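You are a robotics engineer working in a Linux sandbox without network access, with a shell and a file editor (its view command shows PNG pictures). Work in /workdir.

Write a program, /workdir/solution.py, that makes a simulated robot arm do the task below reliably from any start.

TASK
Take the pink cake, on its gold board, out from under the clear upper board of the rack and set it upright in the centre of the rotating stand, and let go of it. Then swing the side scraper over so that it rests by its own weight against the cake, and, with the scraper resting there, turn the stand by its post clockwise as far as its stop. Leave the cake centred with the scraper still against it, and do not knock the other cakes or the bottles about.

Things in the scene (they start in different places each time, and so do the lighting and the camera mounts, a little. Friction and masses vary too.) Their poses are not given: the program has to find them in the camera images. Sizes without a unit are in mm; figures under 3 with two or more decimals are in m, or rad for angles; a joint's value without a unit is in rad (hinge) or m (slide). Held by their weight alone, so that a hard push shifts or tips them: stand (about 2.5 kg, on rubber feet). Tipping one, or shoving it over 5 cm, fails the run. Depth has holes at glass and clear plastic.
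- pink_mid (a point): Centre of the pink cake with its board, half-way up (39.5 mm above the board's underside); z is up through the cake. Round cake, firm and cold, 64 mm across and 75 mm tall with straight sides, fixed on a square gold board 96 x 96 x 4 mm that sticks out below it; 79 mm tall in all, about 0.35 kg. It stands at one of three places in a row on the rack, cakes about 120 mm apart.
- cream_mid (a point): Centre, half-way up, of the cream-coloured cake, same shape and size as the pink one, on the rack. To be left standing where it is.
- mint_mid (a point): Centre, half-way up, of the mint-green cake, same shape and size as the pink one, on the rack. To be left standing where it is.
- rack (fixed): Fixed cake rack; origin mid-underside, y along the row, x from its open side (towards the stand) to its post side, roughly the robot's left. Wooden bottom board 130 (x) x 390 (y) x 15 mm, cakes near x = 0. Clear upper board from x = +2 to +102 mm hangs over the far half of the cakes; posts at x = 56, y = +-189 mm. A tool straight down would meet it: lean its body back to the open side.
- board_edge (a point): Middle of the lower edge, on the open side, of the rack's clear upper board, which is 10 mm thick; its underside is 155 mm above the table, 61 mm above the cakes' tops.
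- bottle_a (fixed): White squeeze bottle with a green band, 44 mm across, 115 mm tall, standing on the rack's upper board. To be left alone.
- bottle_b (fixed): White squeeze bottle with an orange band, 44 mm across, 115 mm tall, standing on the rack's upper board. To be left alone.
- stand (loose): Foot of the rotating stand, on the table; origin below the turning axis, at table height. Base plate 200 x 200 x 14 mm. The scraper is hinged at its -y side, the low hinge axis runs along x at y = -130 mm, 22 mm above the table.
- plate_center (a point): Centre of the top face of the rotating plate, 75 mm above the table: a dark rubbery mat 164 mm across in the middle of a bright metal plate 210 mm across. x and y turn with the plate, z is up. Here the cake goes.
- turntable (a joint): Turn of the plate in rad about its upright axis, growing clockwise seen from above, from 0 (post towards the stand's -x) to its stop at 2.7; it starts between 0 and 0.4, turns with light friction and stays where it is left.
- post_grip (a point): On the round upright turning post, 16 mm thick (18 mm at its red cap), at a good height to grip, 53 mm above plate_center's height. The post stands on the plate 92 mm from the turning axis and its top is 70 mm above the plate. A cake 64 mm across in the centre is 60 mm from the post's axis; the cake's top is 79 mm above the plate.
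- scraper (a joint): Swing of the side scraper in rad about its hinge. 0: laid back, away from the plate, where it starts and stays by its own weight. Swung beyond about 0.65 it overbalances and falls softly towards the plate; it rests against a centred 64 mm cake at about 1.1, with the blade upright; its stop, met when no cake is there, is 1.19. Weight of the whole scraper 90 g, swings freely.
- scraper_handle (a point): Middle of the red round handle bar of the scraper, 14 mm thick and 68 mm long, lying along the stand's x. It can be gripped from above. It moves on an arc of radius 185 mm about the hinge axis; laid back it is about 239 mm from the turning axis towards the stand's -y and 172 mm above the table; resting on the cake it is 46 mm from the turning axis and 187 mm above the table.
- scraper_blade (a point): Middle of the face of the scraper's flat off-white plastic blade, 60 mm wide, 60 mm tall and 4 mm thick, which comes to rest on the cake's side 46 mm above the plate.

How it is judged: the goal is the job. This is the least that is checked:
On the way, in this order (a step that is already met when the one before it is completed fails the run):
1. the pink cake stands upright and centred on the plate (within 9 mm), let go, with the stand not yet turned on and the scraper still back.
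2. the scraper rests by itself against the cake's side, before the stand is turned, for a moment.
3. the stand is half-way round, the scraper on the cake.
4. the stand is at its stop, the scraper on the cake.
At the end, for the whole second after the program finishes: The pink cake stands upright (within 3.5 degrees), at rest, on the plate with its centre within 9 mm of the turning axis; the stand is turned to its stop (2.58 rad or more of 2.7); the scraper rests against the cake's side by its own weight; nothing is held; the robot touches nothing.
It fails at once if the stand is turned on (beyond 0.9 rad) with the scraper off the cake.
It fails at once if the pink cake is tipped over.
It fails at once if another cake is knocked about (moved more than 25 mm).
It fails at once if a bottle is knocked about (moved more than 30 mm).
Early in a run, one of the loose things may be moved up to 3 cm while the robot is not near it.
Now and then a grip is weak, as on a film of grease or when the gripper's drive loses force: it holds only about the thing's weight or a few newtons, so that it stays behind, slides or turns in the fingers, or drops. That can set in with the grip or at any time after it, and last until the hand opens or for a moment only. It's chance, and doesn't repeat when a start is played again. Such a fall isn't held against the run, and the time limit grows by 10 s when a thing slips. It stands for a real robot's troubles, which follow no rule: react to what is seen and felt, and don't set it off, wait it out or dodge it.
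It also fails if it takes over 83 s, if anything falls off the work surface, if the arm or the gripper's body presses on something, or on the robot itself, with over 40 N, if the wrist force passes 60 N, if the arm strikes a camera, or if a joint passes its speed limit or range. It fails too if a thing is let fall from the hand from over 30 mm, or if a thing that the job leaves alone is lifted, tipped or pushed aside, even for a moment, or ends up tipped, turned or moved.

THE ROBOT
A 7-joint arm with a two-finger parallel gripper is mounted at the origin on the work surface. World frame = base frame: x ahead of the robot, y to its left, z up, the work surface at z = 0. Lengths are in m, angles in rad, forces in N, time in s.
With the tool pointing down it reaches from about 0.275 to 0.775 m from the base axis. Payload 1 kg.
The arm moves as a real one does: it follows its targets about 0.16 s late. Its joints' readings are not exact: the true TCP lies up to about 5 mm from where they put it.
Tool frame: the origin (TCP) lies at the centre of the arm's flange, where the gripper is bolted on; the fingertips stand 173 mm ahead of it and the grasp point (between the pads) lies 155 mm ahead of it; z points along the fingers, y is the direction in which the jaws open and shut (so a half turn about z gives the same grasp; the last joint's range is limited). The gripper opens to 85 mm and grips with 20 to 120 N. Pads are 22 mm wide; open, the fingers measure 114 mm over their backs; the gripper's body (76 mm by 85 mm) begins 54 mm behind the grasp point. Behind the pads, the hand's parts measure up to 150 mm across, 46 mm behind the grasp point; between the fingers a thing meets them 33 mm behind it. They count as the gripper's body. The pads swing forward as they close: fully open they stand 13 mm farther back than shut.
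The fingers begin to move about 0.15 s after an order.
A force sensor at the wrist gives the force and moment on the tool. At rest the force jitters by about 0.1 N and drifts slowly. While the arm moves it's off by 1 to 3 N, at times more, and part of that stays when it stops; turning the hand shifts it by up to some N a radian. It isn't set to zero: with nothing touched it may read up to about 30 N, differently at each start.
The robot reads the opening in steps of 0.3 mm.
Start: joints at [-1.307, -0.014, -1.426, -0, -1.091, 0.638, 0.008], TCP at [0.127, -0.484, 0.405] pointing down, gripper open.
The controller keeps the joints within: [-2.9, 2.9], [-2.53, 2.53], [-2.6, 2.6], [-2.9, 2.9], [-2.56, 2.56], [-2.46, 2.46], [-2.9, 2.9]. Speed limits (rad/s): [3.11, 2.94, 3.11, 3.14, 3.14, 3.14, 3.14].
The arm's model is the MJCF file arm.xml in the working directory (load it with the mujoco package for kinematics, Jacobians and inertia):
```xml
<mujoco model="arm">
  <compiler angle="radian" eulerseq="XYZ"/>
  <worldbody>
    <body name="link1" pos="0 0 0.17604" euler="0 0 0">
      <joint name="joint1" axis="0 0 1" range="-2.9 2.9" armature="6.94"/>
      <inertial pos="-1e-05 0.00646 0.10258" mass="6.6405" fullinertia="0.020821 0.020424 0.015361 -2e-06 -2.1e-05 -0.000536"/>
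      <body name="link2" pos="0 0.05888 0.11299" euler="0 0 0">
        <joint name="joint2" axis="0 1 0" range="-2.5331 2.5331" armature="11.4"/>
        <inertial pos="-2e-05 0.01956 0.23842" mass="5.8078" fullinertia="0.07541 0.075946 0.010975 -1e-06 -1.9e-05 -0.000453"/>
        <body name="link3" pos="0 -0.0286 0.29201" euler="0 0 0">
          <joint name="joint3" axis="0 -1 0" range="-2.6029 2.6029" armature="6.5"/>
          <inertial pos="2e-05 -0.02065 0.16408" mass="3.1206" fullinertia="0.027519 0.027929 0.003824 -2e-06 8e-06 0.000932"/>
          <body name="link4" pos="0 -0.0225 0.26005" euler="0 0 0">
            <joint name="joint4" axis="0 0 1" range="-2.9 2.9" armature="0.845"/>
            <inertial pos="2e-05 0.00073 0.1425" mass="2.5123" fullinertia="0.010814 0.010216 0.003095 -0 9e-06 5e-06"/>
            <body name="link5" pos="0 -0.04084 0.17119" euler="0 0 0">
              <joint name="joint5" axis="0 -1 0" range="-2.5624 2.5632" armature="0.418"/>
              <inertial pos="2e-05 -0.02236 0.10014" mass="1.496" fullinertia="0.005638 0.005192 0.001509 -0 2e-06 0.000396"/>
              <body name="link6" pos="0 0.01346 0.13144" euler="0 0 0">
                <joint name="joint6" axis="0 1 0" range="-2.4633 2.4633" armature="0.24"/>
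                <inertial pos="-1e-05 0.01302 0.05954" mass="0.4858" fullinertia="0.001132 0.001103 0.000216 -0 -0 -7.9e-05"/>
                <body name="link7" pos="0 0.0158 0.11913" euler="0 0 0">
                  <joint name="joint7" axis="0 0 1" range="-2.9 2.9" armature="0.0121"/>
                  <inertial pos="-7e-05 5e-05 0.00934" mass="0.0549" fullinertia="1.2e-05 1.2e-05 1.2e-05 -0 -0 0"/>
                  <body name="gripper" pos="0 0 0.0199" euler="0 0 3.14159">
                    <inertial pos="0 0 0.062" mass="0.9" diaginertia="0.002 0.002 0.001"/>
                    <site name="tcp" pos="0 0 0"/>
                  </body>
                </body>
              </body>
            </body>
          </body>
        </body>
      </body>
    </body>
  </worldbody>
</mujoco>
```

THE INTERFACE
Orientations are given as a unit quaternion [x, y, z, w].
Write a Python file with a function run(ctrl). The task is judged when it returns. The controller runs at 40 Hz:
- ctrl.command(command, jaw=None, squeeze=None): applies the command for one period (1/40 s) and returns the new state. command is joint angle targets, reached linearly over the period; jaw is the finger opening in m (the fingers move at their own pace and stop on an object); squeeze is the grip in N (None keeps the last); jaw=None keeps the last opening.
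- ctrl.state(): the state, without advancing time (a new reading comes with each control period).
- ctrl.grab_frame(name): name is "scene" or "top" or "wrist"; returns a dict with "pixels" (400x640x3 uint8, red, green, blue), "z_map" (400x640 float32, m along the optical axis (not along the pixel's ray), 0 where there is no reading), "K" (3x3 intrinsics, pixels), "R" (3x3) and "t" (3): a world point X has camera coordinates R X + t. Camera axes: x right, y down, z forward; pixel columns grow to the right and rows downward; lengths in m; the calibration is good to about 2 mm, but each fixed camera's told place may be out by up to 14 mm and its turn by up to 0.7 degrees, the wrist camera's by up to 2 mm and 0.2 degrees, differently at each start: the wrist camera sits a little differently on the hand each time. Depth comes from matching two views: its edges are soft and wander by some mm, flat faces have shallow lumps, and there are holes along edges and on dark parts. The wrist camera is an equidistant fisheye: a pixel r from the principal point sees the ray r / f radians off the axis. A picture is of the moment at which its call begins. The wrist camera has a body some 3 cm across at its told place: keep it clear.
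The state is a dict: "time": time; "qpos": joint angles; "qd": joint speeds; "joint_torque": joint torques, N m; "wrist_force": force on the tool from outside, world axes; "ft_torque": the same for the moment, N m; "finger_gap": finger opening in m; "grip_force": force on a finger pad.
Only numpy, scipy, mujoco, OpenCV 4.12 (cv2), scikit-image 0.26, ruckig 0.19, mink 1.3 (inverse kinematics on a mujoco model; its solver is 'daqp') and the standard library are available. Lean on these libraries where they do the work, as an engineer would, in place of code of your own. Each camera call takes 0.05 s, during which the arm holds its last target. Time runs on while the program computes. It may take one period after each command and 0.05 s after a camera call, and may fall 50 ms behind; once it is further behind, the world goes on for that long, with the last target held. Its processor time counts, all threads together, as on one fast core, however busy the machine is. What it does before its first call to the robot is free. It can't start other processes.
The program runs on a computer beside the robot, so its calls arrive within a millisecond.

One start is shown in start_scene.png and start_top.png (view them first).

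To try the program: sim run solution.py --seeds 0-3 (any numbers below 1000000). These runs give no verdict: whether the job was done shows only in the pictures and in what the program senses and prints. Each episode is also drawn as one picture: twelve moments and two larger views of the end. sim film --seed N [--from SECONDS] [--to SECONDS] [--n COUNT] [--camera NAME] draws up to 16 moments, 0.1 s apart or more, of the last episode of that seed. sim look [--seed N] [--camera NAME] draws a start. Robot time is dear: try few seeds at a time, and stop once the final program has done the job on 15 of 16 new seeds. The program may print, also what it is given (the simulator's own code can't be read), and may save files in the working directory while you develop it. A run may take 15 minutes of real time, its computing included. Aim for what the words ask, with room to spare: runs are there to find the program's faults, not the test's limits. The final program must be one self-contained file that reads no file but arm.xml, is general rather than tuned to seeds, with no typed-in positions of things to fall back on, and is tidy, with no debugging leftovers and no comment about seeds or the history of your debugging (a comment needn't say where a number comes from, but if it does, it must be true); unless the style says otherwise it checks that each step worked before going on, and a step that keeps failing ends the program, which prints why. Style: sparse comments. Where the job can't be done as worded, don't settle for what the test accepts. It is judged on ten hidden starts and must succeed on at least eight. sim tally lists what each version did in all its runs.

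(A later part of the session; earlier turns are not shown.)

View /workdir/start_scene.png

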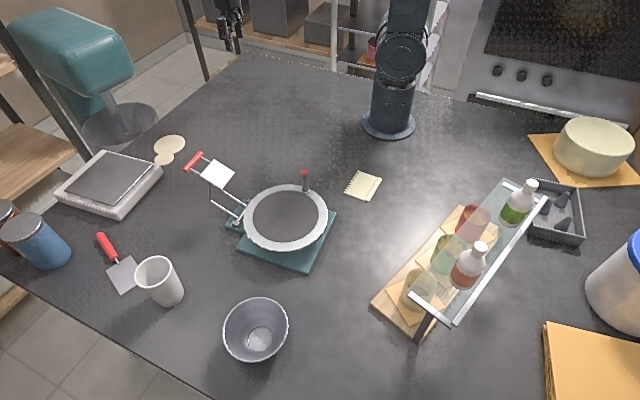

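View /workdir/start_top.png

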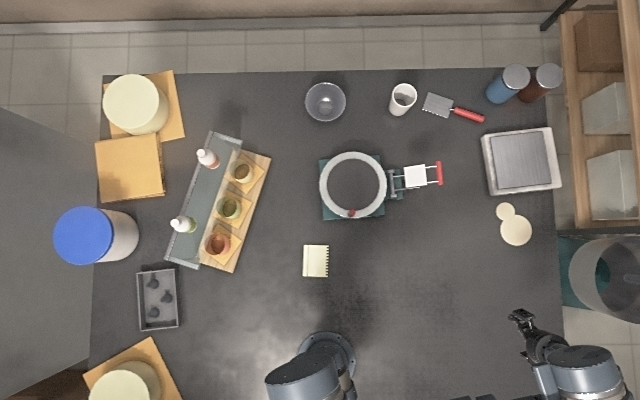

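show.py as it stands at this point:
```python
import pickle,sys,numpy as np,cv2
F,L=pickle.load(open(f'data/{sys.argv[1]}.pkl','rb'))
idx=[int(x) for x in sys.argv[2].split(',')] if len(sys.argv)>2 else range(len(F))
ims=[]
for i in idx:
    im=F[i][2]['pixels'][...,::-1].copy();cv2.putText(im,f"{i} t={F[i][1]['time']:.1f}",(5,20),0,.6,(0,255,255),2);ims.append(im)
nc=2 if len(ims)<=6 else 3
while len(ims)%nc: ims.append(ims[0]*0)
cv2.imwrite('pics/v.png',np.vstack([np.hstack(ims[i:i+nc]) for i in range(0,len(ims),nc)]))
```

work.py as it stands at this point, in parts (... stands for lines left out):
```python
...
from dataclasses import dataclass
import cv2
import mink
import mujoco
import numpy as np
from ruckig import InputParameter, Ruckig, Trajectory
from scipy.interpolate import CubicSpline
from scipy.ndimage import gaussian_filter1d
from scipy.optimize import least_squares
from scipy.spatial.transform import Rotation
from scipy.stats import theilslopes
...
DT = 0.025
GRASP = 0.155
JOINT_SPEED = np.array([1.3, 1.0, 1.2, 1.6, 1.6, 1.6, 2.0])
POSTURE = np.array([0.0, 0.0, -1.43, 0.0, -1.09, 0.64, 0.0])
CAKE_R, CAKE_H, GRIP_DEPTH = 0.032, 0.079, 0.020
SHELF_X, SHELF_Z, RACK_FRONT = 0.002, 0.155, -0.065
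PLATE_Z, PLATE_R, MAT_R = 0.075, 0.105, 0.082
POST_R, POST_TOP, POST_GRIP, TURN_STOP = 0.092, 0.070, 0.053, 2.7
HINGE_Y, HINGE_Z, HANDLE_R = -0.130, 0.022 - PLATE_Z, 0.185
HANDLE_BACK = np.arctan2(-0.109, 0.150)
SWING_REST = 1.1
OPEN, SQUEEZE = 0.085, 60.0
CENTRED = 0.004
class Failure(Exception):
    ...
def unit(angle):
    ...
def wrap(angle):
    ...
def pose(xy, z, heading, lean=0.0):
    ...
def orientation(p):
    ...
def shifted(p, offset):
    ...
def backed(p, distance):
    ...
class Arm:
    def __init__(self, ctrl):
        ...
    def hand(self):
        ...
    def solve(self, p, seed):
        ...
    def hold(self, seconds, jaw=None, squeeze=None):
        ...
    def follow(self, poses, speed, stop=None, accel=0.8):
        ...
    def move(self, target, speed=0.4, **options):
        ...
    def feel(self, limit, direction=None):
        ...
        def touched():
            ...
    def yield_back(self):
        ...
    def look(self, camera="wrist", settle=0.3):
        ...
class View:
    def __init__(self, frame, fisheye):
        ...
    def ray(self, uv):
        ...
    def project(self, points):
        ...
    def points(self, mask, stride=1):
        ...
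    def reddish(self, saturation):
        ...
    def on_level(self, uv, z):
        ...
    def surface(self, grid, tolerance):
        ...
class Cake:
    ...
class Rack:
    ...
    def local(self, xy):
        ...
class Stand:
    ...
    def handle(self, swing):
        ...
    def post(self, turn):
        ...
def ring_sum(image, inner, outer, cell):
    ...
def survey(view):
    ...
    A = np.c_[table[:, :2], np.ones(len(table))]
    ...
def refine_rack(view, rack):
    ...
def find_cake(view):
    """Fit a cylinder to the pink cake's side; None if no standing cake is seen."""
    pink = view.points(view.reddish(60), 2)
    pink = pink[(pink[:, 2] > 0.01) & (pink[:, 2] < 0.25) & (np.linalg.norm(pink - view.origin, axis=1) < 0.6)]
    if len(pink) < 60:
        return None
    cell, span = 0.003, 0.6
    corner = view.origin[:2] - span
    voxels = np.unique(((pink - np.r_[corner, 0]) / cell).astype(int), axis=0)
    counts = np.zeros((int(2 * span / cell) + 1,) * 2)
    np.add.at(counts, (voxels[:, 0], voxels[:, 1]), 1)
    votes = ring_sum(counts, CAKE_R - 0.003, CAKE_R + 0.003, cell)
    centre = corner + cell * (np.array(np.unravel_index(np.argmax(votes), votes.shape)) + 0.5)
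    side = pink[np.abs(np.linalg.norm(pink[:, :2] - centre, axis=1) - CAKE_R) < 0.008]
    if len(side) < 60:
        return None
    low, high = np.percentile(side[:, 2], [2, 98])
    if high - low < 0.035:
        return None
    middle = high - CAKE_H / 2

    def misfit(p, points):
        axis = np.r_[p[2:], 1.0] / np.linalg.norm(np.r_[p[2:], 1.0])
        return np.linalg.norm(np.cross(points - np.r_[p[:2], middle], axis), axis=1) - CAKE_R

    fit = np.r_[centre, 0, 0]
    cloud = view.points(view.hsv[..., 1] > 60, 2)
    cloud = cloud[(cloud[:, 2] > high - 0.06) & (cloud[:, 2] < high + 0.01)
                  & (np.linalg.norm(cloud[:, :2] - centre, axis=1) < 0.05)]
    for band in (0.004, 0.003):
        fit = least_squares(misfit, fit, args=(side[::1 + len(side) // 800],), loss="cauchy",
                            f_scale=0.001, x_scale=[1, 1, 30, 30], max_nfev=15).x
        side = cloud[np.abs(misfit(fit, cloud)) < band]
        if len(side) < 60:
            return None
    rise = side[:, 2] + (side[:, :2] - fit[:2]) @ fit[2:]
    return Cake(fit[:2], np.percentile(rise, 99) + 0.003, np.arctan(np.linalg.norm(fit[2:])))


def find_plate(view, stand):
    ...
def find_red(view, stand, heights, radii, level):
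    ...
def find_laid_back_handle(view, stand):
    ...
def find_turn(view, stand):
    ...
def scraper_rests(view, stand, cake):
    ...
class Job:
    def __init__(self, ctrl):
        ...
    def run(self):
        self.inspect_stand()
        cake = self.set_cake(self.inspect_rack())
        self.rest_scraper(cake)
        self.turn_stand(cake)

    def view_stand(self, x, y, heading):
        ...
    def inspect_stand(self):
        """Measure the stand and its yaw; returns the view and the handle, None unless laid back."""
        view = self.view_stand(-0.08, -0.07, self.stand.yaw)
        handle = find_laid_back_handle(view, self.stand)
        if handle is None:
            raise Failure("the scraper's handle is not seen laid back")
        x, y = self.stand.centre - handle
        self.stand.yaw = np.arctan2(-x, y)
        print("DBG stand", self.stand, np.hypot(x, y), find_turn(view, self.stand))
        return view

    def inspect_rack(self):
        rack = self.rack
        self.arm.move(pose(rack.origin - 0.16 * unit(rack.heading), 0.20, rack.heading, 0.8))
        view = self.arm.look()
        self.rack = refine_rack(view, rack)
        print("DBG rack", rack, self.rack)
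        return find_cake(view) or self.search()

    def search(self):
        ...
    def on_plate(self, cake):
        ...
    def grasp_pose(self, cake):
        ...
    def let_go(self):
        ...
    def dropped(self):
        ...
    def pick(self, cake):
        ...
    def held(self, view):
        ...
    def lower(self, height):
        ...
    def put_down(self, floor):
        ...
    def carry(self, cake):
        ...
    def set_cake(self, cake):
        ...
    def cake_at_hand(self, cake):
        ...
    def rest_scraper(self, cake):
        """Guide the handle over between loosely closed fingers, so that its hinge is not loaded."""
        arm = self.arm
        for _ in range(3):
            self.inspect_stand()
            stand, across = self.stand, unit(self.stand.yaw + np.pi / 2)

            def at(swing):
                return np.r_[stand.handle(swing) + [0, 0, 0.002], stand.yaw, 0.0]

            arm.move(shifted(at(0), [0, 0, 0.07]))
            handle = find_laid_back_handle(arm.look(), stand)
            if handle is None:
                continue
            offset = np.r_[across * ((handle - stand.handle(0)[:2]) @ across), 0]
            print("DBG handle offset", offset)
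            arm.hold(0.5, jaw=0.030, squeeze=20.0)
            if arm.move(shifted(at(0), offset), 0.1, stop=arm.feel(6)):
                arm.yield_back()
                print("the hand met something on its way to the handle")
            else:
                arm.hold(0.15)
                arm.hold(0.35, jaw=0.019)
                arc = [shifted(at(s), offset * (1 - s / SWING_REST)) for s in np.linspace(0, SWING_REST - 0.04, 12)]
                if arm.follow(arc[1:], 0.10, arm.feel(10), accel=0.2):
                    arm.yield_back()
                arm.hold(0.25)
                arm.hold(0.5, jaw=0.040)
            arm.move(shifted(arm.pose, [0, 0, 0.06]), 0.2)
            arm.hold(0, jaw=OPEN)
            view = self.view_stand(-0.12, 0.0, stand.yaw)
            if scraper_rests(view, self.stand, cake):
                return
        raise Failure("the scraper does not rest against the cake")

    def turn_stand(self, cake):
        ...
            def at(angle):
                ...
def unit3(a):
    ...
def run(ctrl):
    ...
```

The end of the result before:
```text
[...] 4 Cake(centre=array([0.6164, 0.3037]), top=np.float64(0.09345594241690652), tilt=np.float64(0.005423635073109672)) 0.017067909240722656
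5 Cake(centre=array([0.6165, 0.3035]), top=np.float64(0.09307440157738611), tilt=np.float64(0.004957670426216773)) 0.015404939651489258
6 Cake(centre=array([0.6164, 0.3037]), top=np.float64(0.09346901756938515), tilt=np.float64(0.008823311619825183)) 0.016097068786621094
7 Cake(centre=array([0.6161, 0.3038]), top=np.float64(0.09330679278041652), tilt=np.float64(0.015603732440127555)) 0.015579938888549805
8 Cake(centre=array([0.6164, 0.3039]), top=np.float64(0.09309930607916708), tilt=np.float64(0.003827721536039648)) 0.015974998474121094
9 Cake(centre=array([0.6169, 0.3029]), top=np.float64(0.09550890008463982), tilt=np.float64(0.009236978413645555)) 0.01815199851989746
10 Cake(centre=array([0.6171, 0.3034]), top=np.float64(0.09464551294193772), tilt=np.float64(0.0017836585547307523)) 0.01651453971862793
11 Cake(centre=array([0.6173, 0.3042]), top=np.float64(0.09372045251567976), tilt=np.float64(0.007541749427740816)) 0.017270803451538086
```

```bash
cd /workdir; cat > t4.py <<'E'
from work import *
import pickle
ims=[]
for k in ('a0','a1'):
    F,L=pickle.load(open(f'data/{k}.pkl','rb'))
    V=[View(f[2],f[0]=='wrist') for f in F]
    s,r=survey(V[0]);row=[]
    for i in (1,2,3):
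        p=find_plate(V[i],s);im=V[i].rgb[...,::-1].copy()
        for R in (MAT_R,PLATE_R):
            for u in V[i].project(np.c_[p.centre+R*unit(np.linspace(0,6.28,50)).T,np.full(50,p.z)]): cv2.circle(im,tuple(u.round().astype(int)),1,(0,255,0),-1)
        row.append(im)
    ims.append(np.hstack(row))
cv2.imwrite('pics/v.png',np.vstack(ims))
E
python t4.py; sim film --seed 1 --from 0 --to 6 --n 12 --camera top
```

View /workdir/pics/v.png

```text
picture: /workdir/pics/part_0_1.png
```

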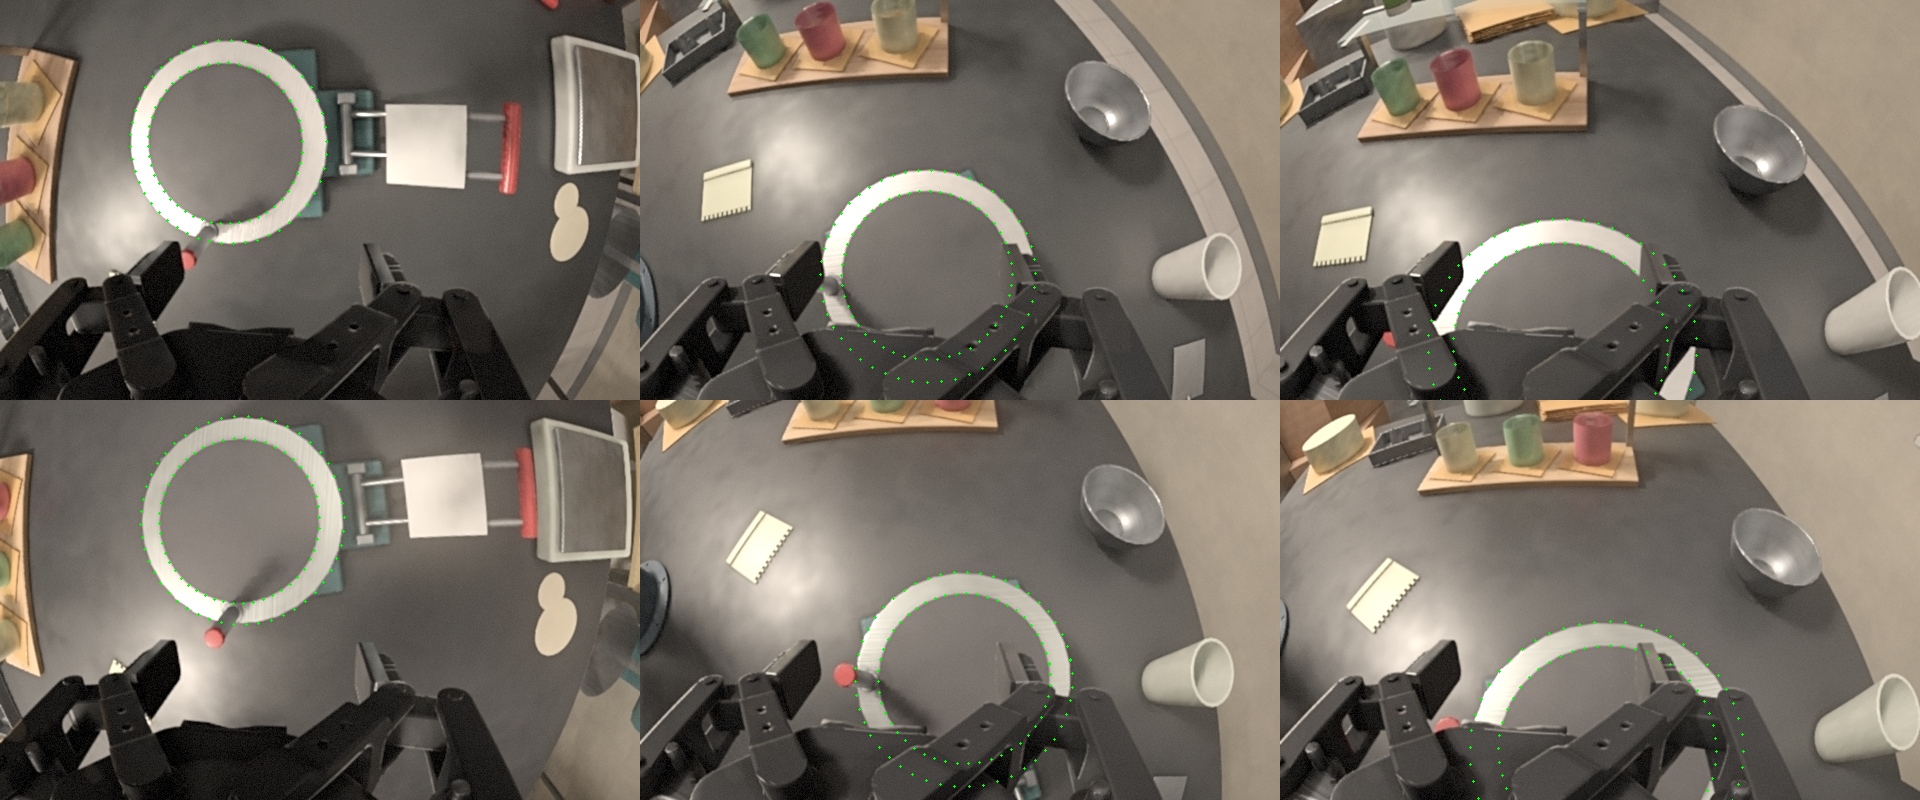

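```bash
cd /workdir; python - <<'E'
s=open('work.py').read()
s=s.replace('''        self.inspect_stand()
        cake = self.set_cake(self.inspect_rack())
''','''        cake = self.inspect_rack()
        self.inspect_stand()
        cake = self.set_cake(cake)
''')
s=s.replace('''        self.arm.move(pose(rack.origin - 0.16 * unit(rack.heading), 0.20, rack.heading, 0.8))
''','''        self.arm.follow([pose(self.stand.centre - [0.08, 0.05], 0.28, 0.2, 0.1),
                         pose(rack.origin - 0.16 * unit(rack.heading), 0.21, rack.heading, 0.7)], 0.45)
''')
open('work.py','w').write(s)
E
cat > go.sh <<'E'
(cat work.py; echo "TAG='r'"; echo "np.set_printoptions(precision=4,suppress=True,legacy='1.25')"; cat rec.py) > dev.py; sim run dev.py --seeds $1
E
sh go.sh 0-1
```

```text
seed 0: ran (34.16 s, 0.06 s of it while the program computed)
  peaks (forces smoothed over 0.04 s; joint_speed as a share of its limit): {'wrist_N': 7.09, 'joint_speed': 0.46}
  printed:
    DBG rack Rack(origin=array([0.5172, 0.2856]), heading=1.1926470700048402) Rack(origin=array([0.5163, 0.2834]), heading=1.2055866544073266)
    DBG stand Stand(centre=array([ 0.5349, -0.1033]), z=0.07366906769603482, yaw=0.0506443495017573) 0.2401223772235171 0.2541775284363754
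    DBG pick Cake(centre=array([0.503 , 0.2886]), top=0.09289584066910156, tilt=0.007626421223676257) [0.0001 0.0143] [0.503  0.2886 0.0729 1.2056 0.9   ]
    DBG grip 0.063248 22.469438016414642
    the cake slipped in the fingers
    DBG pick Cake(centre=array([0.5036, 0.2889]), top=0.0931489569207889, tilt=0.01238737564740677) [0.0006 0.0138] [0.5036 0.2889 0.0731 1.2056 0.9   ]
    DBG grip 0.062444 65.64366817474365
    the cake slipped in the fingers
    DBG pick Cake(centre=array([0.5021, 0.2863]), top=0.09293200904940636, tilt=0.010456580774827052) [-0.0024  0.0143] [0.5021 0.2863 0.0729 1.2056 0.85  ]
    DBG grip 0.062444 65.65655708312988
    the cake slipped in the fingers
    DBG pick Cake(centre=array([0.5008, 0.2838]), top=0.09235070952158561, tilt=0.0032929677791044398) [-0.0052  0.0146] [0.5008 0.2838 0.0724 1.2056 0.8   ]
    DBG grip 0.062444 65.66481828689575
    the cake slipped in the fingers
    DBG pick Cake(centre=array([0.5002, 0.2819]), top=0.09206571465915477, tilt=0.007998709289831457) [-0.0072  0.0145] [0.5002 0.2819 0.0721 1.2056 0.8   ]
    DBG grip 0.062444 65.66805124282837
    the cake slipped in the fingers
    stopped: the cake could not be set in the centre of the plate
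    record 0 t 32.8
seed 1: ran (57.63 s, 0.08 s of it while the program computed)
  peaks (forces smoothed over 0.04 s; joint_speed as a share of its limit): {'wrist_N': 7.98, 'joint_speed': 0.39}
  printed:
    DBG rack Rack(origin=array([0.4916, 0.3354]), heading=1.437855405702029) Rack(origin=array([0.4898, 0.322 ]), heading=1.4417279833910763)
    DBG stand Stand(centre=array([ 0.5639, -0.1527]), z=0.07507790360418343, yaw=0.13751650960165304) 0.2384228182141721 0.2019613372688993
    DBG pick Cake(centre=array([0.6166, 0.3027]), top=0.09439334763974772, tilt=0.0037824407830859643) [-0.0028 -0.1283] [0.6166 0.3027 0.0744 1.4417 0.9   ]
    DBG grip 0.062444 65.56884169578552
    the cake slipped in the fingers
    DBG pick Cake(centre=array([0.6143, 0.3001]), top=0.09435485473559384, tilt=0.007224600639676783) [-0.0057 -0.1263] [0.6143 0.3001 0.0744 1.4417 0.85  ]
    DBG grip 0.062444 65.638986825943
    the cake slipped in the fingers
    DBG pick Cake(centre=array([0.6102, 0.2965]), top=0.09057166923566523, tilt=0.02042339109119458) [-0.0099 -0.1227] [0.6102 0.2965 0.0706 1.4417 0.75  ]
    DBG grip 0.062444 65.66250443458557
    the cake slipped in the fingers
    DBG pick Cake(centre=array([0.607 , 0.2941]), top=0.09051285687220012, tilt=0.019853753084123606) [-0.0126 -0.1199] [0.607  0.2941 0.0705 1.4417 0.7   ]
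    DBG grip 0.062444 65.72416305541992
    the cake slipped in the fingers
    DBG pick Cake(centre=array([0.6043, 0.292 ]), top=0.09025721266420555, tilt=0.013225092302812939) [-0.0151 -0.1174] [0.6043 0.292  0.0703 1.4417 0.65  ]
    DBG grip 0.062444 65.98846435546875
    the cake slipped in the fingers
    stopped: the cake could not be set in the centre of the plate
    record 1 t 56.25
seed 0 drawn, picture: /workdir/pics/film_10_0.png
seed 1 drawn, picture: /workdir/pics/film_10_1.png
2 run
```

```bash
cd /workdir; python show.py r1 1,2,3,4,5,6,7,8,9
```

View /workdir/pics/v.png

View /workdir/pics/film_10_1.png

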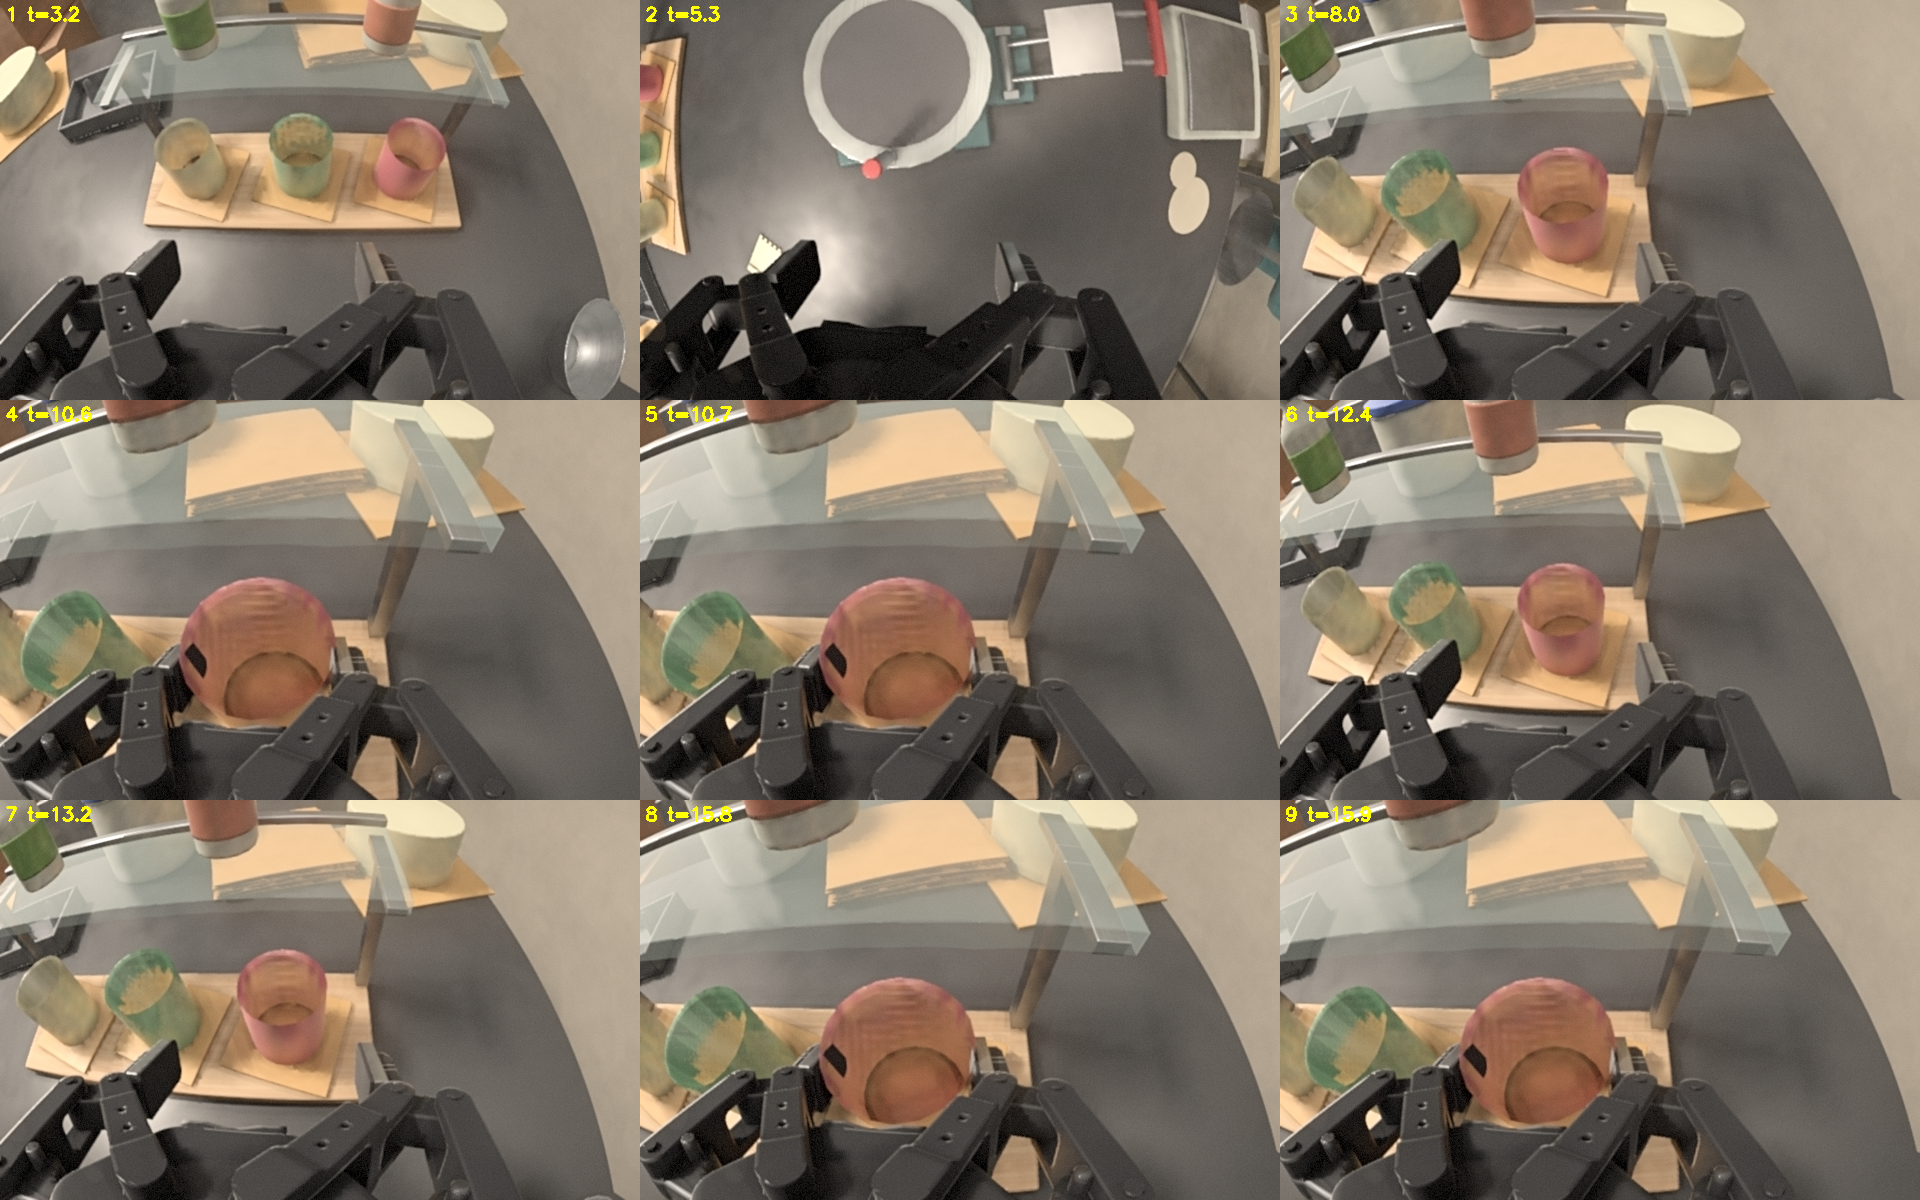

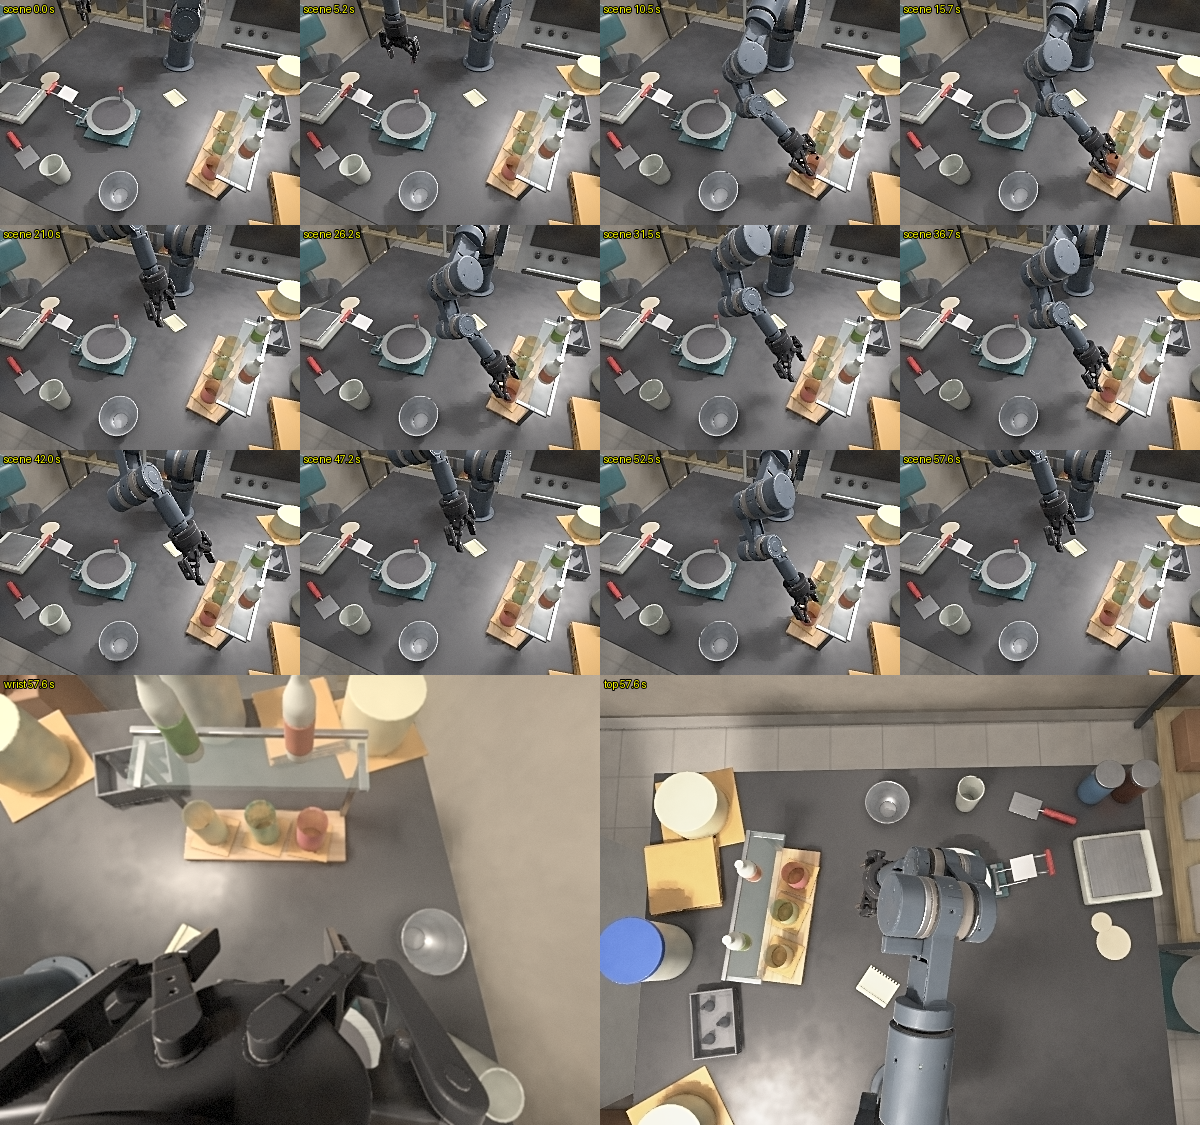

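```bash
cd /workdir; python - <<'E'
s=open('work.py').read()
a=s.index("    side = pink[np.abs(");b=s.index("    rise = side")
s=s[:a]+'''    side = pink[np.abs(np.linalg.norm(pink[:, :2] - centre, axis=1) - CAKE_R) < 0.008]
    if len(side) < 40:
        return None

    # From above only the rim looks pink, so the fit takes any colour but the hand's grey.
    high = np.percentile(side[:, 2], 98)
    cloud = view.points(view.hsv[..., 1] > 60, 2)
    radius = np.linalg.norm(cloud[:, :2] - centre, axis=1)
    near = (cloud[:, 2] > high - 0.06) & (cloud[:, 2] < high + 0.01) & (radius < 0.05)
    side, cloud = cloud[near & (np.abs(radius - CAKE_R) < 0.008)], cloud[near]

    def misfit(p, points):
        axis = np.r_[p[2:], 1.0] / np.linalg.norm(np.r_[p[2:], 1.0])
        return np.linalg.norm(np.cross(points - np.r_[p[:2], high - CAKE_H / 2], axis), axis=1) - CAKE_R

    fit = np.r_[centre, 0, 0]
    for band in (0.004, 0.003):
        fit = least_squares(misfit, fit, args=(side[::1 + len(side) // 800],), loss="cauchy",
                            f_scale=0.001, x_scale=[1, 1, 30, 30], max_nfev=15).x
        side = cloud[np.abs(misfit(fit, cloud)) < band]
        if len(side) < 60:
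            return None
    if np.ptp(np.percentile(side[:, 2], [5, 95])) < 0.03:
        return None
'''+s[b:]
s=s.replace("self.view_stand(-0.08, -0.07,","self.view_stand(-0.045, -0.07,")
open('work.py','w').write(s)
E
cat > t5.py <<'E'
from work import *
import pickle,time,sys
np.set_printoptions(precision=4,suppress=True,linewidth=150,legacy='1.25')
class C:
    def __init__(s,st): s.st=st
    def state(s): return s.st
for k in ('r0','r1'):
    F,L=pickle.load(open(f'data/{k}.pkl','rb'))
    for i,f in enumerate(F[:16]):
        if i: 
            v=View(f[2],True);c=find_cake(v);p=Arm(C(f[1])).hand()[0]
            print(i,round(f[1]['time'],1),c,p,(v.reddish(60)).sum())
F,L=pickle.load(open(f'data/r0.pkl','rb'))
for q,j,st in L[::2]:
    if 8.3<st['time']<12.5: print(round(st['time'],2),j,st['wrist_force'].round(1),round(st['finger_gap'],4),round(st['grip_force'],1),Arm(C(st)).hand()[0])
E
python t5.py
```

```text
1 3.1 Cake(centre=array([0.5014, 0.2892]), top=0.0903321266268141, tilt=0.0140829872917658) [0.4583 0.1369 0.2113] 1552
2 5.0 Cake(centre=array([0.4988, 0.2912]), top=0.09273437247130463, tilt=0.029277055441858133) [ 0.4694 -0.154   0.2797] 3443
3 7.3 Cake(centre=array([0.503 , 0.2886]), top=0.0928740267493391, tilt=0.005283646890913339) [0.4746 0.2182 0.1365] 2775
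4 9.9 Cake(centre=array([0.5053, 0.2874]), top=0.10010842903148708, tilt=0.004004399039034675) [0.5042 0.2884 0.0858] 996
5 10.0 Cake(centre=array([0.5052, 0.2874]), top=0.10133023982333157, tilt=0.007595373897185731) [0.504  0.2884 0.0858] 1021
6 11.8 Cake(centre=array([0.5035, 0.2887]), top=0.09263099951198325, tilt=0.00987152019151927) [0.4748 0.2162 0.1478] 2632
7 12.6 Cake(centre=array([0.5036, 0.2889]), top=0.09313887236824452, tilt=0.011159705300193045) [0.4749 0.2157 0.1347] 3480
8 15.2 Cake(centre=array([0.5059, 0.288 ]), top=0.10740527874642414, tilt=0.004141766412125889) [0.5045 0.2885 0.0858] 2564
9 15.2 Cake(centre=array([0.5055, 0.288 ]), top=0.10717735581472855, tilt=0.00310710462228413) [0.5041 0.2886 0.0858] 2558
10 17.0 Cake(centre=array([0.502 , 0.2865]), top=0.09264964085207272, tilt=0.012073318618044442) [0.4754 0.2164 0.1482] 2328
11 17.8 Cake(centre=array([0.5021, 0.2863]), top=0.09293672990847053, tilt=0.008810435612246684) [0.4746 0.2164 0.1384] 2436
12 20.4 Cake(centre=array([0.5045, 0.2855]), top=0.10763441211783029, tilt=0.0029948421760687656) [0.5031 0.2861 0.0858] 1203
13 20.5 Cake(centre=array([0.5041, 0.2855]), top=0.10786078992581574, tilt=0.005350513122813951) [0.5027 0.2862 0.0858] 1230
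14 22.2 Cake(centre=array([0.5006, 0.2841]), top=0.09186804218578132, tilt=0.005796449144893598) [0.475  0.2169 0.1516] 1475
15 23.1 Cake(centre=array([0.5008, 0.2838]), top=0.09234954035787557, tilt=0.0034172947048664803) [0.4747 0.2171 0.1423] 1606
1 3.2 Cake(centre=array([0.6154, 0.3035]), top=0.09183459931498733, tilt=0.015165861809830608) [0.4694 0.1767 0.2097] 2096
2 5.3 Cake(centre=array([ 0.6076, -0.4081]), top=0.17712375597648172, tilt=0.15987633982390448) [ 0.4549 -0.1939  0.2802] 2267
3 8.0 Cake(centre=array([0.6166, 0.3027]), top=0.09439334886307864, tilt=0.003782457884692578) [0.6054 0.2281 0.1386] 2355
4 10.6 Cake(centre=array([0.6166, 0.3033]), top=0.1078326901094279, tilt=0.007112520018135004) [0.617  0.3027 0.0864] 2535
5 10.7 Cake(centre=array([0.6164, 0.3033]), top=0.10800564725271171, tilt=0.007450152044658385) [0.6168 0.3028 0.0867] 2550
6 12.4 Cake(centre=array([0.614 , 0.3002]), top=0.0943867596894731, tilt=0.006833731304028435) [0.6055 0.2258 0.1484] 2522
7 13.2 Cake(centre=array([0.6143, 0.3001]), top=0.09435485548491314, tilt=0.007224578376237293) [0.6041 0.2256 0.1405] 2376
8 15.8 Cake(centre=array([0.6145, 0.3005]), top=0.10867786661567111, tilt=0.005519235084197192) [0.6148 0.3001 0.0867] 1535
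9 15.9 Cake(centre=array([0.6142, 0.3005]), top=0.10890211372192107, tilt=0.0063628605805080615) [0.6146 0.3001 0.0869] 1503
10 17.7 Cake(centre=array([0.6118, 0.2977]), top=0.09393551261695696, tilt=0.0034642678287205454) [0.6031 0.2264 0.1516] 1534
11 18.5 Cake(centre=array([0.6116, 0.2975]), top=0.09398868611521752, tilt=0.0014768754093565724) [0.6022 0.2263 0.1438] 1389
12 21.0 Cake(centre=array([0.6102, 0.2965]), top=0.09056281489649366, tilt=0.019167330909783252) [0.5271 0.085  0.2802] 544
13 25.5 Cake(centre=array([0.6103, 0.2982]), top=0.10765955265198585, tilt=0.007796491323246431) [0.6106 0.2966 0.0829] 361
14 25.6 Cake(centre=array([0.6101, 0.2981]), top=0.10831992637927551, tilt=0.010514098561313455) [0.6104 0.2965 0.0831] 366
15 27.3 None [0.6004 0.2295 0.1554] 61
8.32 None [  2.6   4.4 -11.4] 0.0855 0.0 [0.4929 0.2705 0.0856]
8.38 None [  2.2   4.9 -11.9] 0.0855 0.0 [0.4946 0.2748 0.082 ]
8.43 None [  2.7   5.4 -11.4] 0.0855 0.0 [0.4967 0.279  0.0791]
8.47 None [  2.5   5.7 -11.6] 0.0855 0.0 [0.4986 0.2826 0.0768]
8.53 None [  2.8   6.4 -12.2] 0.0855 0.0 [0.5001 0.2854 0.075 ]
8.57 None [  2.9   5.8 -12.3] 0.0855 0.0 [0.501  0.2873 0.0738]
8.62 None [  2.8   5.3 -12.2] 0.0855 0.0 [0.5017 0.2882 0.0731]
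8.68 None [  2.7   5.5 -11.9] 0.0855 0.0 [0.5021 0.2885 0.0729]
8.72 0.0 [  3.    5.6 -11.5] 0.0855 0.0 [0.5025 0.2884 0.0729]
8.78 0.0 [  3.2   5.5 -11.8] 0.0855 0.0 [0.5028 0.2884 0.0729]
8.82 0.0 [  2.7   5.7 -11.9] 0.0855 0.0 [0.5029 0.2883 0.0729]
8.88 0.0 [  2.8   5.8 -12. ] 0.0831 0.0 [0.503  0.2883 0.073 ]
8.93 0.0 [  2.7   5.6 -11.6] 0.0766 0.0 [0.5031 0.2883 0.073 ]
8.97 0.0 [  2.7   5.4 -11.6] 0.0697 0.0 [0.5032 0.2883 0.0731]
9.03 0.0 [ 0.4 -0.3 11.3] 0.0627 47.2 [0.5032 0.2884 0.0733]
9.07 0.0 [  3.1   5.3 -14.1] 0.0624 65.7 [0.5037 0.2885 0.0736]
9.12 0.0 [  2.5   5.  -12.7] 0.0624 65.7 [0.5037 0.2885 0.0736]
9.18 0.0 [  2.9   5.  -12.8] 0.0624 65.7 [0.5037 0.2885 0.0736]
9.22 0.0 [  2.9   5.  -12.9] 0.0624 65.7 [0.5037 0.2885 0.0736]
9.28 0.0 [  3.    6.  -13.8] 0.0627 53.0 [0.5037 0.2886 0.0736]
9.32 None [  3.5   4.9 -11.8] 0.0635 14.2 [0.5036 0.2886 0.0735]
9.38 None [  3.6   5.2 -11.4] 0.0638 11.0 [0.5036 0.2887 0.0735]
9.43 None [  3.5   5.1 -11.4] 0.0638 10.7 [0.5036 0.2887 0.0734]
9.47 None [  3.5   4.9 -11.4] 0.0638 10.6 [0.5036 0.2887 0.0734]
9.53 None [  3.3   5.  -11.7] 0.0638 10.5 [0.5035 0.2887 0.0734]
9.57 None [  2.2   6.2 -12.8] 0.0638 10.2 [0.5036 0.2887 0.0736]
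9.62 None [  3.6   5.9 -12.8] 0.0638 10.0 [0.5035 0.2884 0.0743]
9.68 None [  3.2   5.2 -12.5] 0.0638 10.0 [0.5034 0.2882 0.0763]
9.72 None [  2.    5.9 -13.1] 0.0638 10.1 [0.5035 0.2882 0.0791]
9.78 None [  2.3   6.  -12.5] 0.0638 10.3 [0.5038 0.2882 0.082 ]
9.82 None [  2.7   6.1 -12.3] 0.0638 10.1 [0.5041 0.2883 0.0841]
9.88 None [  2.4   6.1 -12.2] 0.0638 9.8 [0.5042 0.2884 0.0853]
9.93 None [  3.2   5.9 -12.2] 0.0638 9.7 [0.5042 0.2884 0.0857]
10.03 None [  3.6   5.4 -11.6] 0.0638 9.7 [0.504  0.2884 0.0858]
10.12 0.085 [  3.7   5.7 -11.6] 0.0638 9.6 [0.5037 0.2885 0.0858]
10.18 0.085 [  3.7   5.6 -11.7] 0.0638 9.6 [0.5035 0.2885 0.0858]
10.22 0.085 [  3.4   5.6 -12.1] 0.0638 9.6 [0.5034 0.2885 0.0858]
10.28 0.085 [  2.6   5.3 -11.6] 0.0694 0.0 [0.5031 0.2887 0.0859]
10.32 0.085 [  2.9   5.6 -11.6] 0.0764 0.0 [0.503  0.2887 0.0859]
10.38 0.085 [  2.9   5.5 -11.6] 0.0828 0.0 [0.503  0.2887 0.086 ]
10.43 0.085 [  3.    5.5 -11.6] 0.085 0.0 [0.503  0.2887 0.086 ]
10.47 0.085 [  3.    5.5 -11.6] 0.085 0.0 [0.5031 0.2887 0.086 ]
10.53 0.085 [  2.9   5.6 -11.7] 0.085 0.0 [0.5031 0.2887 0.086 ]
10.57 0.085 [  2.8   5.6 -11.6] 0.085 0.0 [0.5031 0.2887 0.086 ]
10.62 None [  2.9   5.6 -11.6] 0.085 0.0 [0.5031 0.2887 0.086 ]
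10.68 None [  2.9   5.6 -11.6] 0.085 0.0 [0.5031 0.2887 0.086 ]
10.72 None [  3.    5.4 -11.7] 0.085 0.0 [0.5031 0.2887 0.0861]
10.78 None [  2.7   5.4 -11.7] 0.085 0.0 [0.5027 0.2888 0.0864]
10.82 None [  2.7   5.6 -12.2] 0.085 0.0 [0.502  0.2887 0.0874]
10.88 None [  2.4   6.  -12.4] 0.085 0.0 [0.5014 0.2875 0.0894]
10.93 None [  3.3   5.6 -12.5] 0.085 0.0 [0.501  0.2846 0.0927]
10.97 None [  3.3   5.9 -11.9] 0.085 0.0 [0.4999 0.28   0.0967]
11.03 None [  3.3   5.3 -11.6] 0.085 0.0 [0.4978 0.2741 0.1013]
11.07 None [  2.9   6.  -12.9] 0.085 0.0 [0.4952 0.2672 0.1068]
11.12 None [  2.2   5.5 -11.7] 0.085 0.0 [0.4925 0.2596 0.113 ]
11.18 None [  1.7   6.2 -12.1] 0.085 0.0 [0.4898 0.2517 0.1197]
11.22 None [  2.8   6.  -11.5] 0.085 0.0 [0.4873 0.2438 0.1265]
11.28 None [  2.1   5.4 -11. ] 0.085 0.0 [0.485  0.2364 0.1329]
11.32 None [  1.6   4.8 -11.4] 0.085 0.0 [0.4829 0.2297 0.1385]
11.38 None [  2.7   4.7 -11.2] 0.085 0.0 [0.4813 0.2243 0.1431]
11.43 None [  2.8   4.3 -12.3] 0.085 0.0 [0.4799 0.2203 0.1463]
11.47 None [  2.9   5.2 -12.3] 0.085 0.0 [0.4787 0.2178 0.1481]
11.53 None [  2.7   5.4 -11.7] 0.085 0.0 [0.4775 0.2165 0.1487]
11.57 None [  2.9   5.6 -11.6] 0.085 0.0 [0.4765 0.216  0.1486]
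11.62 None [  2.6   5.5 -11.4] 0.085 0.0 [0.4757 0.216  0.1483]
11.68 None [  2.7   5.4 -11.6] 0.085 0.0 [0.4752 0.2161 0.148 ]
11.72 None [  3.    5.6 -11.6] 0.085 0.0 [0.4749 0.2162 0.1479]
11.78 None [  3.    5.6 -11.6] 0.085 0.0 [0.4748 0.2162 0.1478]
11.88 None [  2.9   5.5 -11.8] 0.085 0.0 [0.4748 0.216  0.1478]
11.93 None [  3.1   5.6 -11.7] 0.085 0.0 [0.4748 0.2159 0.1478]
11.97 None [  3.1   5.5 -11.8] 0.085 0.0 [0.4749 0.2158 0.1478]
12.03 None [  3.1   5.4 -11.8] 0.085 0.0 [0.4748 0.2157 0.1477]
12.07 None [  3.2   5.8 -11.7] 0.085 0.0 [0.4746 0.2157 0.1474]
12.12 None [  3.3   5.4 -11.3] 0.085 0.0 [0.4739 0.2159 0.1465]
12.18 None [  2.9   5.7 -11.6] 0.085 0.0 [0.4733 0.2159 0.1443]
12.22 None [  2.7   5.6 -11.3] 0.085 0.0 [0.4733 0.2156 0.1413]
12.28 None [  2.6   6.2 -12. ] 0.085 0.0 [0.4737 0.2156 0.1386]
12.32 None [  2.7   6.1 -11.9] 0.085 0.0 [0.4738 0.2157 0.1365]
12.38 None [  2.6   5.8 -12. ] 0.085 0.0 [0.4739 0.2158 0.1352]
12.43 None [  2.6   5.8 -11.9] 0.085 0.0 [0.4741 0.2158 0.1347]
12.47 None [  2.7   5.8 -11.5] 0.085 0.0 [0.4744 0.2157 0.1346]
```

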